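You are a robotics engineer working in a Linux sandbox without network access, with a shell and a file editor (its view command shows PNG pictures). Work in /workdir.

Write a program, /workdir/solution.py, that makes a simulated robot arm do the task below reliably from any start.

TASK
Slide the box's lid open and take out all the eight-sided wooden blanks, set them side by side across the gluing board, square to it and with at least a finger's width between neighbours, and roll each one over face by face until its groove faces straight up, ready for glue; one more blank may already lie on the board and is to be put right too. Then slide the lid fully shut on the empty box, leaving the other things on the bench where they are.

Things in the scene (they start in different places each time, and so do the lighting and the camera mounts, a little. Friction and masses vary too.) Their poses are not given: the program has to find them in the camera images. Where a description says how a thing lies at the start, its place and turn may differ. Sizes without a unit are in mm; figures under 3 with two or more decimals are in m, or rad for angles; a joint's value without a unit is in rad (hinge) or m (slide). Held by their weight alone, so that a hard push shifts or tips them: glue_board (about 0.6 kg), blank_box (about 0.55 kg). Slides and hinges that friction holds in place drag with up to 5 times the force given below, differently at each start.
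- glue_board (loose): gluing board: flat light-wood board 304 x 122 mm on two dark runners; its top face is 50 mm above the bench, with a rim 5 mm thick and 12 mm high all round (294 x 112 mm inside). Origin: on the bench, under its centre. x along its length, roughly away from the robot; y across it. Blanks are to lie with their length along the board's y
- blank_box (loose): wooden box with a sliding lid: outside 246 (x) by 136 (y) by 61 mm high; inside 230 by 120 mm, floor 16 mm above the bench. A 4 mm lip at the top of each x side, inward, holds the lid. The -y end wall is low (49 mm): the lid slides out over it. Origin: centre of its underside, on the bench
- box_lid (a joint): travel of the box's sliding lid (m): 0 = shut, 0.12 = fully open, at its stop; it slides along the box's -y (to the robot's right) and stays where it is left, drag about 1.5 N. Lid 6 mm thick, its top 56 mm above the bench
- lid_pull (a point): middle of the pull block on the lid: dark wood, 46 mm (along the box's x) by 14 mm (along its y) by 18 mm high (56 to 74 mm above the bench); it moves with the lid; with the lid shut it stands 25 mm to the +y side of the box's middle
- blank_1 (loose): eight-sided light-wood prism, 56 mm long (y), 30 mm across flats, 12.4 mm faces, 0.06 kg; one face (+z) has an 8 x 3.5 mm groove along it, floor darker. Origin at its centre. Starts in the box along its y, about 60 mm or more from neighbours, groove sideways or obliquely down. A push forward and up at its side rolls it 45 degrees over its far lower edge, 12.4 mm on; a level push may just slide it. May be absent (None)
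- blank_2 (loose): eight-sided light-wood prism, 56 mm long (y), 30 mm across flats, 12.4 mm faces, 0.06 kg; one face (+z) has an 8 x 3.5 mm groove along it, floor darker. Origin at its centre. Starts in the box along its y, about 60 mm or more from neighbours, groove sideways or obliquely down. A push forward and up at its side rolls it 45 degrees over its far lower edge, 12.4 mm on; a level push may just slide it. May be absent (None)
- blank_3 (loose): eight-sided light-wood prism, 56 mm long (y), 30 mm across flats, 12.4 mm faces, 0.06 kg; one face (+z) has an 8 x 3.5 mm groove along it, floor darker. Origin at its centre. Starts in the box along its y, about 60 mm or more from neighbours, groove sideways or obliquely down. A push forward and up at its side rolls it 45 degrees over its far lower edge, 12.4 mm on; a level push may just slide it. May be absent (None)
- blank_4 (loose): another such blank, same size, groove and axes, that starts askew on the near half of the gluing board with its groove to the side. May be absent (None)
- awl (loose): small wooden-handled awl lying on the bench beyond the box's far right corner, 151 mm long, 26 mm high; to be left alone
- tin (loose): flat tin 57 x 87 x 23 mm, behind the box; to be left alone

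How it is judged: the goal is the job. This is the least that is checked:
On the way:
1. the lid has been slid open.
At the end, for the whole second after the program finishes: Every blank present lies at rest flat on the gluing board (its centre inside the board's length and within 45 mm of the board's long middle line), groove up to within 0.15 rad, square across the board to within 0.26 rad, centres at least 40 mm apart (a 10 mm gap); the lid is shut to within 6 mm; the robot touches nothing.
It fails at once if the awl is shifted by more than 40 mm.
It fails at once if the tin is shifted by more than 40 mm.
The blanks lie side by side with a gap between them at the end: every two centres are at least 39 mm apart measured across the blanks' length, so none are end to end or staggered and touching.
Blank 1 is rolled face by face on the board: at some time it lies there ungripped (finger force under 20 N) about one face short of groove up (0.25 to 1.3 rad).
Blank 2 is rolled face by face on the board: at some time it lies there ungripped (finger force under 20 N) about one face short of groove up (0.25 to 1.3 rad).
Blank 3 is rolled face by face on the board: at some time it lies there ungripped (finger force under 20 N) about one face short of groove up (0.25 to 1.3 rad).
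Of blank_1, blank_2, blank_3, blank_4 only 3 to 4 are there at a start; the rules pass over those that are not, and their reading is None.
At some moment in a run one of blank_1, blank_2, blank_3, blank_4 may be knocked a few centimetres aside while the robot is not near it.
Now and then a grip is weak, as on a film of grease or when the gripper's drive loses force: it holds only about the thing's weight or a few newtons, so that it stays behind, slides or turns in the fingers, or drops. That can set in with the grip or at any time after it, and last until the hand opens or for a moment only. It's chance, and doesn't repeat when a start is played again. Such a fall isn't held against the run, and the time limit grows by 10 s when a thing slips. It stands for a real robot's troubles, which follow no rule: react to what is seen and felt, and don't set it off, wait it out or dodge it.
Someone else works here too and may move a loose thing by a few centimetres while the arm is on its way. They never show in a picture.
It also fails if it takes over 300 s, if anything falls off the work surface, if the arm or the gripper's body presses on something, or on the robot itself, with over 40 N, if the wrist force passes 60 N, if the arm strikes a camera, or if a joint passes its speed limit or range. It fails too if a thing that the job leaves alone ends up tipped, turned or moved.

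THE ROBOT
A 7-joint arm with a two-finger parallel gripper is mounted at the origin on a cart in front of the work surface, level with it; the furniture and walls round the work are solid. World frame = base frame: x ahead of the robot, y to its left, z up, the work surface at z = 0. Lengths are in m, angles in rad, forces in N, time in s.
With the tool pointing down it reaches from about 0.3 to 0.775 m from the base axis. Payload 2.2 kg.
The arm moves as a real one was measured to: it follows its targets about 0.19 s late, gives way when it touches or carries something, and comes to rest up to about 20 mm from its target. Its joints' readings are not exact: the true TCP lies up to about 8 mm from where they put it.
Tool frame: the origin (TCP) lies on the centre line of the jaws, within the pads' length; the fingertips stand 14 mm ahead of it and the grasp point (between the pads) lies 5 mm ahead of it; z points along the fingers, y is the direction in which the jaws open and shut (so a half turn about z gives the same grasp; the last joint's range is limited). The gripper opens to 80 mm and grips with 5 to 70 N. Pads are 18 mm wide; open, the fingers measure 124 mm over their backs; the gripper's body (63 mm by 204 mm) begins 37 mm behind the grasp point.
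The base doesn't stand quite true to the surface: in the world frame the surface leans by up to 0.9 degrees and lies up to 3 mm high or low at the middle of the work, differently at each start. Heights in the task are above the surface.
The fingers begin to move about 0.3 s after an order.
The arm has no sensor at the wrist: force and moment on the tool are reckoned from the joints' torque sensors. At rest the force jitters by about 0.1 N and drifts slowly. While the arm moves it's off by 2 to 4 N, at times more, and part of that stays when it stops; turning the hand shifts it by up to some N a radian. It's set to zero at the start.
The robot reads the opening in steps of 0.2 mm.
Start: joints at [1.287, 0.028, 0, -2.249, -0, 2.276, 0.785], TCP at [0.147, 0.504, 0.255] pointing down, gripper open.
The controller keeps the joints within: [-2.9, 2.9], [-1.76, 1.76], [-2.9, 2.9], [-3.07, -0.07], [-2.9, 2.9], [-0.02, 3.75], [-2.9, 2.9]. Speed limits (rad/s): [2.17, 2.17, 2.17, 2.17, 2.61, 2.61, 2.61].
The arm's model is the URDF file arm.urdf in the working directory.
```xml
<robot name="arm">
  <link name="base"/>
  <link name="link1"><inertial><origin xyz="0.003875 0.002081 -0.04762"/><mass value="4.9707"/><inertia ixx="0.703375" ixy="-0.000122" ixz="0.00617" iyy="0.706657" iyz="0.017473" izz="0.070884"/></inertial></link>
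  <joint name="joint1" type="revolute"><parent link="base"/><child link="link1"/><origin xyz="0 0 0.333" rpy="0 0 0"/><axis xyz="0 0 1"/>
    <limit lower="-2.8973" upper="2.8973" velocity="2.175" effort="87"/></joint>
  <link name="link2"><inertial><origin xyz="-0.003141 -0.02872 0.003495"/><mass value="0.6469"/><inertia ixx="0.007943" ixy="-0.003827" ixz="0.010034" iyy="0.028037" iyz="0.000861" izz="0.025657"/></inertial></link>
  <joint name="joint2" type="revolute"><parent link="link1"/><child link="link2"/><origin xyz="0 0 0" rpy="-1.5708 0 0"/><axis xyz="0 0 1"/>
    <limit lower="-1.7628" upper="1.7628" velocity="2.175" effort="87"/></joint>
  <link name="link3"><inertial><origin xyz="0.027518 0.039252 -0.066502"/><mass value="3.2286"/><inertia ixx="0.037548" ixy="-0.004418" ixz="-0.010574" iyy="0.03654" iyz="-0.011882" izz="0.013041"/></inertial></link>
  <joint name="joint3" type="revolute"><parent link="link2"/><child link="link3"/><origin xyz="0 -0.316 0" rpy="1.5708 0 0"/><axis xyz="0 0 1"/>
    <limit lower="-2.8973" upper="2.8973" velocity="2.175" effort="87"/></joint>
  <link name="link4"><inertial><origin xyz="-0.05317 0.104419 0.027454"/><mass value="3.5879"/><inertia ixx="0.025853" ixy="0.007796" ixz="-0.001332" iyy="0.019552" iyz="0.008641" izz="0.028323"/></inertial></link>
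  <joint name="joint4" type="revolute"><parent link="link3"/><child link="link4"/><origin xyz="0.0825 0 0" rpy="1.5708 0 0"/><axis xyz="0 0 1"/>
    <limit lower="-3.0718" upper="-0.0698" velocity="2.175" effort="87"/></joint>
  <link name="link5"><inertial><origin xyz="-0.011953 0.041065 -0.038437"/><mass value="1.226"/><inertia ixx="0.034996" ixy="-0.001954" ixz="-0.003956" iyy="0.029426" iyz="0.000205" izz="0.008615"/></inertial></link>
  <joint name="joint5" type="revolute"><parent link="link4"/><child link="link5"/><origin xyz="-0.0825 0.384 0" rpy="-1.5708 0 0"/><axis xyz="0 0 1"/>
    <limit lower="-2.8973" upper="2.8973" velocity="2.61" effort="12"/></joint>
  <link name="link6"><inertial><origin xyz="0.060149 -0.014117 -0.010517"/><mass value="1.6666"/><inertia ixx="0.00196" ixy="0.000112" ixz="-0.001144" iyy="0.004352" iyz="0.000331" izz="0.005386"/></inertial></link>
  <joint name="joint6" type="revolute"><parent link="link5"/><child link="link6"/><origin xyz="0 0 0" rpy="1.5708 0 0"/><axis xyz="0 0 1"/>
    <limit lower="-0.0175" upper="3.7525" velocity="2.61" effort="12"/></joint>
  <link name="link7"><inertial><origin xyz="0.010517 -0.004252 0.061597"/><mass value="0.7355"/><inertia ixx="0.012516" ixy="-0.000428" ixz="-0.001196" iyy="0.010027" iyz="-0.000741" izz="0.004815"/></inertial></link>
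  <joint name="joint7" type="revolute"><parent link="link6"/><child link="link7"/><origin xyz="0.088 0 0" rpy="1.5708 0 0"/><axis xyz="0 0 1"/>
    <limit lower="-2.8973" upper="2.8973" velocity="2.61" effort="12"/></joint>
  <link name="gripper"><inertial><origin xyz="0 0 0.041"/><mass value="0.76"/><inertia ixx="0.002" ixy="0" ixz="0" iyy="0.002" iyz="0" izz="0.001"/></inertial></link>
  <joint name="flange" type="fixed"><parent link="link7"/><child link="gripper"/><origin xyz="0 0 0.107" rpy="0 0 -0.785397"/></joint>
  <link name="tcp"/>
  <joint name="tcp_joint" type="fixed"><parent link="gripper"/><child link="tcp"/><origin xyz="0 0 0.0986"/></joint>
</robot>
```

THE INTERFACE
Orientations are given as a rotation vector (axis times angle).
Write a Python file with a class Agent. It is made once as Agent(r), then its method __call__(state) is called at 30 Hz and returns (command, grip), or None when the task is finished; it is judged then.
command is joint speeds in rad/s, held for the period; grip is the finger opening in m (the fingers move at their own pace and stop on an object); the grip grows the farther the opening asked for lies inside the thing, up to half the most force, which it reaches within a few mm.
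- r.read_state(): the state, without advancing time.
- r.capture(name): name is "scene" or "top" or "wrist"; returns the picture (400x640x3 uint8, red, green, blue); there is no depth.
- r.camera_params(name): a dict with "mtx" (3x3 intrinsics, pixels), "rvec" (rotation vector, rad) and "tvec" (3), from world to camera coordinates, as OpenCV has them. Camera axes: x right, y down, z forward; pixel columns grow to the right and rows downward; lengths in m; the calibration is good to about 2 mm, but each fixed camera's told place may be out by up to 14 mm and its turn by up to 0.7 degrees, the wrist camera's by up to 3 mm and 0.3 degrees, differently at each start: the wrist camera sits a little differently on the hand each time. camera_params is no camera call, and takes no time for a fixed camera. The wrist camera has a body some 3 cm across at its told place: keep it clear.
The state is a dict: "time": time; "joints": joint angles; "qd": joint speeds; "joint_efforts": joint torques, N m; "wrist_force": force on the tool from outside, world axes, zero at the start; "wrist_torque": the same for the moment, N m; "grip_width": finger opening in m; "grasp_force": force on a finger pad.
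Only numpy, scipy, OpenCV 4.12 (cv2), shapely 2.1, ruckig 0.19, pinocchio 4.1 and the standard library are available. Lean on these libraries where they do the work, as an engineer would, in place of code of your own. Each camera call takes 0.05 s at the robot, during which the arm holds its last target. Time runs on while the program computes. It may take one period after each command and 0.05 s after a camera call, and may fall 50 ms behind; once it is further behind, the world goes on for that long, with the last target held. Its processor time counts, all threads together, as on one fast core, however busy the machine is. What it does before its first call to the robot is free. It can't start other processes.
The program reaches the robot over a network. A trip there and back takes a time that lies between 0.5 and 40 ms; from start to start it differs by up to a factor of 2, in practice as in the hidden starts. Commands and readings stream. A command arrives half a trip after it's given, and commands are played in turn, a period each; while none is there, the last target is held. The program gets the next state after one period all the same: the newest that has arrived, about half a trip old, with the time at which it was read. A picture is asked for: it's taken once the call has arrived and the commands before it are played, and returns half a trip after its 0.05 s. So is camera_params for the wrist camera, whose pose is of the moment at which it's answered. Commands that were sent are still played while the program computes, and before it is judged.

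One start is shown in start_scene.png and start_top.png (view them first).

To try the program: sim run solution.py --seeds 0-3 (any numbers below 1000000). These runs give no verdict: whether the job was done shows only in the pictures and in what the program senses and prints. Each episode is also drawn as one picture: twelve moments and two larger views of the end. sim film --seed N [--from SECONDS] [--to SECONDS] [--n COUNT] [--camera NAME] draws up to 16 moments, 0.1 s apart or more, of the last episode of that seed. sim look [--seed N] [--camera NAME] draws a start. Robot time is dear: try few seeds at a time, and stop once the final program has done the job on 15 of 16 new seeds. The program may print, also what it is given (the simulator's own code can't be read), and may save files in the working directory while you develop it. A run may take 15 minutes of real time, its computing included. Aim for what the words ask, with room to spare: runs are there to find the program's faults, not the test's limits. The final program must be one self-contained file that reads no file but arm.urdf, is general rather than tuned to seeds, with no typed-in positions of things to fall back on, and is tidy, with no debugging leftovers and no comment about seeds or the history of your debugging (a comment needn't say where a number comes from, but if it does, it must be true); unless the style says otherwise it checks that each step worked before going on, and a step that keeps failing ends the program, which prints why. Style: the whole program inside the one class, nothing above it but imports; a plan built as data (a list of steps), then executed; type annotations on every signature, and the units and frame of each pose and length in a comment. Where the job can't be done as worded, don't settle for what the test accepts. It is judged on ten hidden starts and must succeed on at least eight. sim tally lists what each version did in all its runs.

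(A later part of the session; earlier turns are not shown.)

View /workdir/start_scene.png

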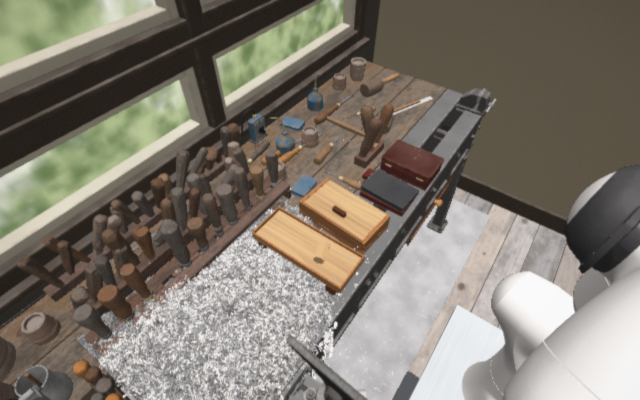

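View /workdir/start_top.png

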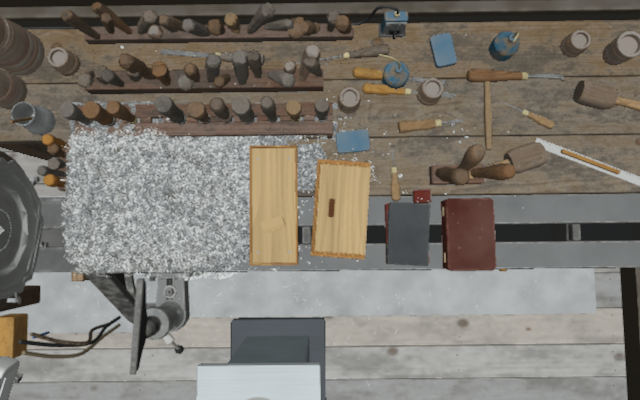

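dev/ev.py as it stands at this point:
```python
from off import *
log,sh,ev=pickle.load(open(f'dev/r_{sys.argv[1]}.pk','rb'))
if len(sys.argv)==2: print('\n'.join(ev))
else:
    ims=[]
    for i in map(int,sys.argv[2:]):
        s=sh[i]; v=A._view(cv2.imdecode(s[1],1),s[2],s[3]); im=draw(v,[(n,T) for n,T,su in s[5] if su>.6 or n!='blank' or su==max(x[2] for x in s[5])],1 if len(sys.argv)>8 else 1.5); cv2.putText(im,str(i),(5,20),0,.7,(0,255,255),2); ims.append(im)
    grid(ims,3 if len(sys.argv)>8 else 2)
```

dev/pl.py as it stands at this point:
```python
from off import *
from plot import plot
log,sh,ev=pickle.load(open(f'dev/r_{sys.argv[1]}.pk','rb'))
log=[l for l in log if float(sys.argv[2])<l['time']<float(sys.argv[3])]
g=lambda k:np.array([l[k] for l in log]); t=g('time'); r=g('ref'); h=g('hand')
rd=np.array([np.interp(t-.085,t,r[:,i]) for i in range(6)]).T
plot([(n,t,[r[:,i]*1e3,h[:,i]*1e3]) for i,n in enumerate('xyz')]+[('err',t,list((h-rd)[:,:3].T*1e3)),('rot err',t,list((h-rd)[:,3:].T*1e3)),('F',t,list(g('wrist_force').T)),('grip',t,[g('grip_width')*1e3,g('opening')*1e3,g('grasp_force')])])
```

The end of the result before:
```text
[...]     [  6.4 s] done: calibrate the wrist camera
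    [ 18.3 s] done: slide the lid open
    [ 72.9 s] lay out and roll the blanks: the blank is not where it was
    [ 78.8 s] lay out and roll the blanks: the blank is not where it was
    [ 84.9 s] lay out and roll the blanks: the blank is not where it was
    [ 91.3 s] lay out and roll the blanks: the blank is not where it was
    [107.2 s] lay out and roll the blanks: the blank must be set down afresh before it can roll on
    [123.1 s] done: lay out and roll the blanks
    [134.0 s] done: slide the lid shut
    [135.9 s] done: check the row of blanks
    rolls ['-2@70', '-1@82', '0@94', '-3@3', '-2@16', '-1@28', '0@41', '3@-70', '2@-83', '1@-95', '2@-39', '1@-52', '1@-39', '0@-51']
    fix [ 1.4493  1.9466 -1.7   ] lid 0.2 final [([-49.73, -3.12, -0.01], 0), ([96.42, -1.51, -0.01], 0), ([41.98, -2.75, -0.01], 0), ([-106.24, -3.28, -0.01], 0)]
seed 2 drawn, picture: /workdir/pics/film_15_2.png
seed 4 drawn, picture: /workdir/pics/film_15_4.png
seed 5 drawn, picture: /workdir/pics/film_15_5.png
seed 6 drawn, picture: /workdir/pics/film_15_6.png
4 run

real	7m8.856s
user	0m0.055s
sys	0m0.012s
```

```bash
cd /workdir; python dev/ev.py 142628 | cut -c1-140 | head -40; echo; python dev/ev.py 149217 | cut -c1-140| awk '$1>18'; echo; python dev/ev.py 190176 | cut -c1-140 | awk '$1>66 && $1<118'; python dev/ev.py 142628 7 8 9 10 11 12 13 14 15; cp dev/m.png dev/m2.png; python dev/pl.py 149217 21 29
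```

View /workdir/dev/m2.png

View /workdir/dev/m.png

```text
0.0 SAY done: find the box and the board
2.5 #1 board [ 0.5547 -0.014   0.0538 -0.0154  0.     -0.0787] 0.98
4.7 #2 box [ 0.5404 -0.1863  0.0028 -0.0178  0.0014  0.0084] 1.00
4.7 #2 lid [ 0.5407 -0.2039  0.0031 -0.0178  0.0014  0.0084] 1.00
6.2 #3 fingers [ 0.5414 -0.1684  0.1046  0.0024  0.017   1.5792] 0.88
6.2 SAY done: calibrate the wrist camera
7.8 #4 box [ 0.5394 -0.1858  0.0058 -0.0178  0.0014  0.0082] 1.00
7.8 #4 lid [ 0.5398 -0.2036  0.0061 -0.0178  0.0014  0.0082] 1.00
9.7 #5 lid [ 0.5413 -0.2002  0.0061 -0.0178  0.0015  0.0135] 0.75
12.0 load 26.0 [ 0.9267 31.6539 55.6226] [ 0.98    2.5322 28.1887]
15.8 load 0.0 [ -0.0262 -69.2803  55.0968] [2.8905 2.032  2.8443]
17.8 #6 box [ 0.5396 -0.1855  0.0059 -0.0182  0.0015  0.0081] 1.00
17.8 #6 lid [ 0.5409 -0.3032  0.008  -0.0182  0.0015  0.0081] 1.00
17.8 SAY done: slide the lid open
19.6 #7 board [ 0.5537 -0.0123  0.0566 -0.018  -0.0007 -0.0787] 0.98
21.6 #8 box [ 0.5395 -0.1858  0.0057 -0.0179  0.0009  0.0085] 1.00
21.6 #8 lid [ 0.5408 -0.3036  0.0079 -0.0179  0.0009  0.0085] 1.00
22.8 #9   blank(board) [-0.0601 -0.1679 -0.0368  0.0719] groove None [] hand [ 60.8552  13.0507 227.017 ]
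24.8 #10   blank(board) [-0.0603 -0.1643 -0.0369  0.08  ] groove 2 [] hand [ 0.5106 -3.4597 62.3547]
29.4 #11 board [ 0.5527 -0.0083  0.0559 -0.018  -0.0006 -0.0748] 0.95
30.1 SAY the blank touched down early
31.2 SAY lay out and roll the blanks: the blank is not where it was
33.2 #13 board [ 0.5537 -0.0123  0.0566 -0.0175 -0.0011 -0.0785] 0.98
35.2 #14 box [ 0.5395 -0.1859  0.0058 -0.0177  0.0005  0.0076] 1.00
35.2 #14 lid [ 0.5408 -0.3036  0.0079 -0.0177  0.0005  0.0076] 1.00
36.6 #15   blank(board) [ 0.0012 -0.1609 -0.0358  0.1183] groove None [] hand [  0.0535  11.7894 226.0695]
39.2 SAY lay out and roll the blanks: the blank is not where it was
41.3 #17 board [ 0.554  -0.0122  0.0569 -0.0213  0.0005 -0.0794] 0.98
43.3 #18 box [ 0.5395 -0.1859  0.0058 -0.0183  0.0024  0.0081] 1.00
43.3 #18 lid [ 0.5407 -0.3036  0.008  -0.0183  0.0024  0.0081] 1.00
44.8 #19   blank(board) [ 0.0632 -0.175  -0.037   0.1622] groove -3 [] hand [-58.3287  35.5938 227.1715]
46.6 SAY lay out and roll the blanks: the blank is not where it was
48.8 #21 board [ 0.5538 -0.0124  0.0567 -0.017  -0.0003 -0.0789] 0.98
50.8 #22 box [ 0.5394 -0.1857  0.0057 -0.0173  0.0013  0.0079] 1.00
50.8 #22 lid [ 0.5406 -0.3035  0.0078 -0.0173  0.0013  0.0079] 1.00
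52.1 #23   blank(board) [ 0.0634 -0.1741 -0.0359  0.1619] groove None [] hand [-59.1926  33.521  225.8791]
52.1 #23   blank(board) [ 0.0012 -0.1603 -0.0358  0.1199] groove None [] hand [ -0.5467   9.7958 225.713 ]
54.7 SAY lay out and roll the blanks: the blank is not where it was
56.8 #25 board [ 0.5538 -0.0125  0.0566 -0.0135 -0.0007 -0.0785] 0.98
58.9 #26 box [ 0.5394 -0.1857  0.0057 -0.0172  0.0006  0.008 ] 1.00

18.1 #6 box [ 0.5383 -0.199   0.0011 -0.0021 -0.0081 -0.1239] 1.00
18.1 #6 lid [ 0.5241 -0.3159  0.0014 -0.0021 -0.0081 -0.1239] 1.00
18.1 SAY done: slide the lid open
19.8 #7 board [ 0.5515 -0.0128  0.0547 -0.001  -0.0083 -0.0436] 0.98
21.9 #8 box [ 0.5382 -0.1994  0.001  -0.0018 -0.0083 -0.1247] 1.00
21.9 #8 lid [ 0.5239 -0.3162  0.0012 -0.0018 -0.0083 -0.1247] 1.00
21.9 #8   blank(board) [ 0.0543 -0.1874 -0.036  -0.1012] groove None [0.75] hand [-59.8044 -10.4047 216.1735]
23.7 #9   blank(board) [ 0.0552 -0.1846 -0.0372 -0.0937] groove -3 [0.69] hand [-0.9089 -2.8309 62.7734]
26.7 SAY lay out and roll the blanks: the blank slipped out of the fingers
28.4 #10 board [ 0.5515 -0.0126  0.0548 -0.0016 -0.0106 -0.0424] 0.98
30.5 #11 box [ 0.5382 -0.1994  0.001  -0.0017 -0.0106 -0.125 ] 1.00
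30.5 #11 lid [ 0.5237 -0.3162  0.0012 -0.0017 -0.0106 -0.125 ] 1.00
30.5 #11   blank(board) [ 0.0544 -0.1878 -0.0366 -0.1044] groove None [0.74] hand [-60.4478 -10.5375 216.7055]
32.5 #12   blank(board) [ 0.0552 -0.1851 -0.0371 -0.0988] groove -3 [0.67] hand [-1.0911 -2.4451 61.3058]
37.4 #13 board [ 0.5501 -0.0117  0.054  -0.0016 -0.0106 -0.0403] 0.96
39.7 SAY lay out and roll the blanks: the blank is not where it was
41.9 #15 board [ 0.5514 -0.0126  0.0547 -0.0033 -0.0098 -0.0427] 0.98
41.9 #15   blank(board) [ 0.0583 -0.0013 -0.0003 -0.0064] groove -3 [0.7] hand [-58.6215  30.1493 189.782 ]
44.1 #16   blank(board) [ 0.0571  0.0001 -0.0008 -0.0028] groove -3 [0.63] hand [ 0.6758 -0.8779 42.6259]
47.0 #17 board [ 0.5504 -0.0117  0.0541 -0.0033 -0.0098 -0.0399] 0.96
49.2 #18   blank(board) [ 0.0568  0.0013 -0.0008  0.0012] groove -3 [0.62] hand [-0.0001 -0.845   8.2526]
51.4 #19   blank(board) [ 0.0679  0.001  -0.0009 -0.0015] groove -2 [0.8] hand [ 0.9567 -0.1442 23.299 ]
53.5 #20   blank(board) [ 0.0793  0.0008 -0.001  -0.0026] groove -1 [0.86] hand [ 0.3433  0.2643 22.7304]
55.6 #21   blank(board) [ 0.0919  0.0006 -0.001  -0.005 ] groove 0 [0.96] hand [-0.7948  0.5981 22.3625]
57.7 #22 board [ 0.5516 -0.0128  0.0547 -0.0023 -0.0072 -0.0448] 0.98
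59.7 #23 box [ 0.5381 -0.1993  0.0011 -0.0018 -0.0073 -0.1238] 1.00
59.7 #23 lid [ 0.5238 -0.316   0.0013 -0.0018 -0.0073 -0.1238] 1.00
69.7 SAY lay out and roll the blanks: a blank is missing
72.8 #28 board [ 0.5516 -0.0131  0.0547 -0.0009 -0.0074 -0.0444] 0.93
72.8 #28   blank(board) [ 0.093  -0.0003  0.0003 -0.0074] groove 0 [0.8] hand [-93.2643  30.2929 189.7042]
72.8 #28   blank(board) [-0.0649 -0.0253 -0.0001  0.1639] groove -2 [0.78] hand [ 73.0897  44.6058 190.1476]
75.2 #29   blank(board) [ 0.0918  0.0009 -0.001  -0.0038] groove 0 [0.85] hand [ 0.7885 -0.9431 43.4513]
78.4 #30 board [ 0.5503 -0.012   0.0541 -0.0009 -0.0074 -0.0407] 0.96
80.7 #31   blank(board) [ 0.0816  0.0005 -0.0009 -0.0019] groove 0 [1.] hand [ 0.0344 -0.5965  8.1588]
82.8 SAY lay out and roll the blanks: the blank is not where it was
84.7 #33 board [ 0.5516 -0.013   0.0549 -0.0008 -0.0075 -0.0437] 0.93
84.7 #33   blank(board) [-0.0649 -0.0251 -0.      0.1626] groove -2 [0.77] hand [ 72.9969  43.5478 188.5731]
86.4 #34   blank(board) [-0.0667 -0.0225 -0.001   0.1659] groove -2 [0.73] hand [ 1.7577 -2.504  43.9925]
90.5 #35 board [ 0.5505 -0.0118  0.054  -0.0008 -0.0075 -0.0402] 0.96
91.3 SAY the blank touched down early
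92.3 #36   blank(board) [ 0.0669  0.0022 -0.001  -0.0238] groove -2 [0.77] hand [ 6.6037 -1.9718 28.9766]
92.8 SAY lay out and roll the blanks: the hand met something in its way

66.5 #25   blank(board) [-0.07    0.0003 -0.0004  0.001 ] groove 3 [0.85] hand [ 0.0921 -0.5628  7.988 ]
68.6 #26   blank(board) [-0.0829  0.0003 -0.0004  0.0025] groove 2 [0.84] hand [ 0.8154 -0.1057 22.6972]
70.8 #27   blank(board) [-0.0949  0.0005 -0.0004  0.0036] groove 1 [0.96] hand [-0.5176 -0.0284 22.9937]
72.9 SAY lay out and roll the blanks: the blank is not where it was
74.8 #29 board [ 0.5467  0.0115  0.0573 -0.0113  0.0006 -0.021 ] 0.98
74.8 #29   blank(board) [-0.1063 -0.0033  0.0008 -0.0068] groove 0 [0.77] hand [105.5448  34.2038 187.4747]
74.8 #29   blank(board) [ 0.0962 -0.0014 -0.0006 -0.0055] groove 0 [0.76] hand [-96.8119  31.077  188.9111]
74.8 #29   blank(board) [ 0.0418 -0.0026 -0.0001 -0.0072] groove 0 [0.73] hand [-42.5104  32.4658 188.3741]
77.0 #30 box [ 0.5327 -0.2383  0.005  -0.0138 -0.0009 -0.1592] 1.00
77.0 #30 lid [ 0.5145 -0.355   0.0067 -0.0138 -0.0009 -0.1592] 1.00
77.0 #30   blank(board) [-0.0597 -0.2121 -0.0375 -0.0758] groove None [0.85] hand [ 52.9276 -37.9266 217.449 ]
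78.8 SAY lay out and roll the blanks: the blank is not where it was
81.0 #32 board [ 0.5468  0.0115  0.057  -0.0092  0.0029 -0.0222] 0.98
81.0 #32   blank(board) [ 0.096  -0.0012 -0.0007 -0.0045] groove 0 [0.76] hand [-96.9566  30.0288 190.0479]
81.0 #32   blank(board) [-0.1066 -0.0034  0.0003 -0.0051] groove 0 [0.73] hand [105.6276  33.2031 189.0273]
81.0 #32   blank(board) [ 0.0416 -0.0025 -0.0003 -0.0042] groove 0 [0.73] hand [-42.5645  31.5288 189.6294]
83.2 #33 box [ 0.5325 -0.2382  0.0049 -0.0135  0.0016 -0.1589] 1.00
83.2 #33 lid [ 0.5142 -0.3549  0.0065 -0.0135  0.0016 -0.1589] 1.00
83.2 #33   blank(board) [-0.0596 -0.2121 -0.0368 -0.0745] groove None [0.84] hand [ 53.1604 -38.716  216.8357]
84.9 SAY lay out and roll the blanks: the blank is not where it was
87.3 #35 board [ 0.5466  0.0113  0.057  -0.0104  0.0009 -0.0209] 0.98
87.3 #35   blank(board) [ 0.0418 -0.0025 -0.0001 -0.0065] groove 0 [0.76] hand [-41.4658  31.4417 189.4645]
87.3 #35   blank(board) [ 0.0962 -0.0014 -0.0008 -0.0071] groove 0 [0.74] hand [-95.8793  29.9158 190.1753]
87.3 #35   blank(board) [-0.1064 -0.0033  0.0006 -0.0071] groove 0 [0.73] hand [106.6497  33.2978 188.8122]
89.6 #36 box [ 0.5325 -0.2382  0.0049 -0.0138 -0.0005 -0.1594] 1.00
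89.6 #36 lid [ 0.5143 -0.3549  0.0065 -0.0138 -0.0005 -0.1594] 1.00
89.6 #36   blank(board) [-0.0597 -0.2119 -0.037  -0.0756] groove None [0.88] hand [ 52.9287 -38.5327 216.9958]
91.3 SAY lay out and roll the blanks: the blank is not where it was
93.7 #38 board [ 0.5467  0.0115  0.057  -0.0126  0.0035 -0.0227] 0.98
93.7 #38   blank(board) [ 0.0961 -0.0015 -0.0008 -0.0061] groove 0 [0.76] hand [-97.1338  29.6217 190.1382]
93.7 #38   blank(board) [ 0.0417 -0.0029 -0.0007 -0.0061] groove 0 [0.76] hand [-42.7459  31.3576 189.9961]
93.7 #38   blank(board) [-0.1066 -0.0038  0.0001 -0.0048] groove 0 [0.73] hand [105.5804  33.0247 189.2418]
95.9 #39 box [ 0.5327 -0.2383  0.005  -0.0138  0.0018 -0.1596] 1.00
95.9 #39 lid [ 0.5142 -0.355   0.0067 -0.0138  0.0018 -0.1596] 1.00
95.9 #39   blank(board) [-0.0594 -0.2123 -0.0379 -0.0752] groove None [0.92] hand [ 52.9281 -37.6396 218.0622]
98.0 #40   blank(board) [-0.0575 -0.2072 -0.0367 -0.0709] groove None [0.62] hand [-1.2607 -5.0087 61.2436]
102.8 #41 board [ 0.5457  0.0147  0.0563 -0.0126  0.0036 -0.0187] 0.77
105.1 #42   blank(board) [-0.039  -0.0003 -0.0005  0.0011] groove 2 [0.92] hand [-0.0227  0.0354  8.67  ]
107.2 #43   blank(board) [-0.0519 -0.0003 -0.0006  0.0014] groove 1 [1.] hand [ 0.6979 -0.0065 22.7371]
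107.2 SAY lay out and roll the blanks: the blank must be set down afresh before it can roll on
109.3 #44 board [ 0.5467  0.0114  0.057  -0.008   0.0029 -0.022 ] 0.98
109.3 #44   blank(board) [-0.0509 -0.0034 -0.0004 -0.0051] groove 1 [0.79] hand [ 50.7676  34.3397 189.1243]
109.3 #44   blank(board) [ 0.0961 -0.0012 -0.0008 -0.0041] groove 0 [0.75] hand [-96.1273  31.496  189.5142]
109.3 #44   blank(board) [ 0.0416 -0.0024 -0.0001 -0.0054] groove 0 [0.75] hand [-41.7103  32.8639 188.8656]
109.3 #44   blank(board) [-0.1065 -0.0033  0.0006 -0.0068] groove 0 [0.73] hand [106.311   34.7029 188.144 ]
111.2 #45   blank(board) [-0.0518 -0.0004 -0.0009  0.0003] groove 1 [0.96] hand [ 1.2911 -2.438  43.8785]
114.5 #46 board [ 0.546   0.0145  0.0569 -0.008   0.0029 -0.0183] 0.76
116.8 #47   blank(board) [-0.0385  0.0001 -0.0007  0.0017] groove 1 [0.92] hand [0.1368 0.1646 8.17  ]
```

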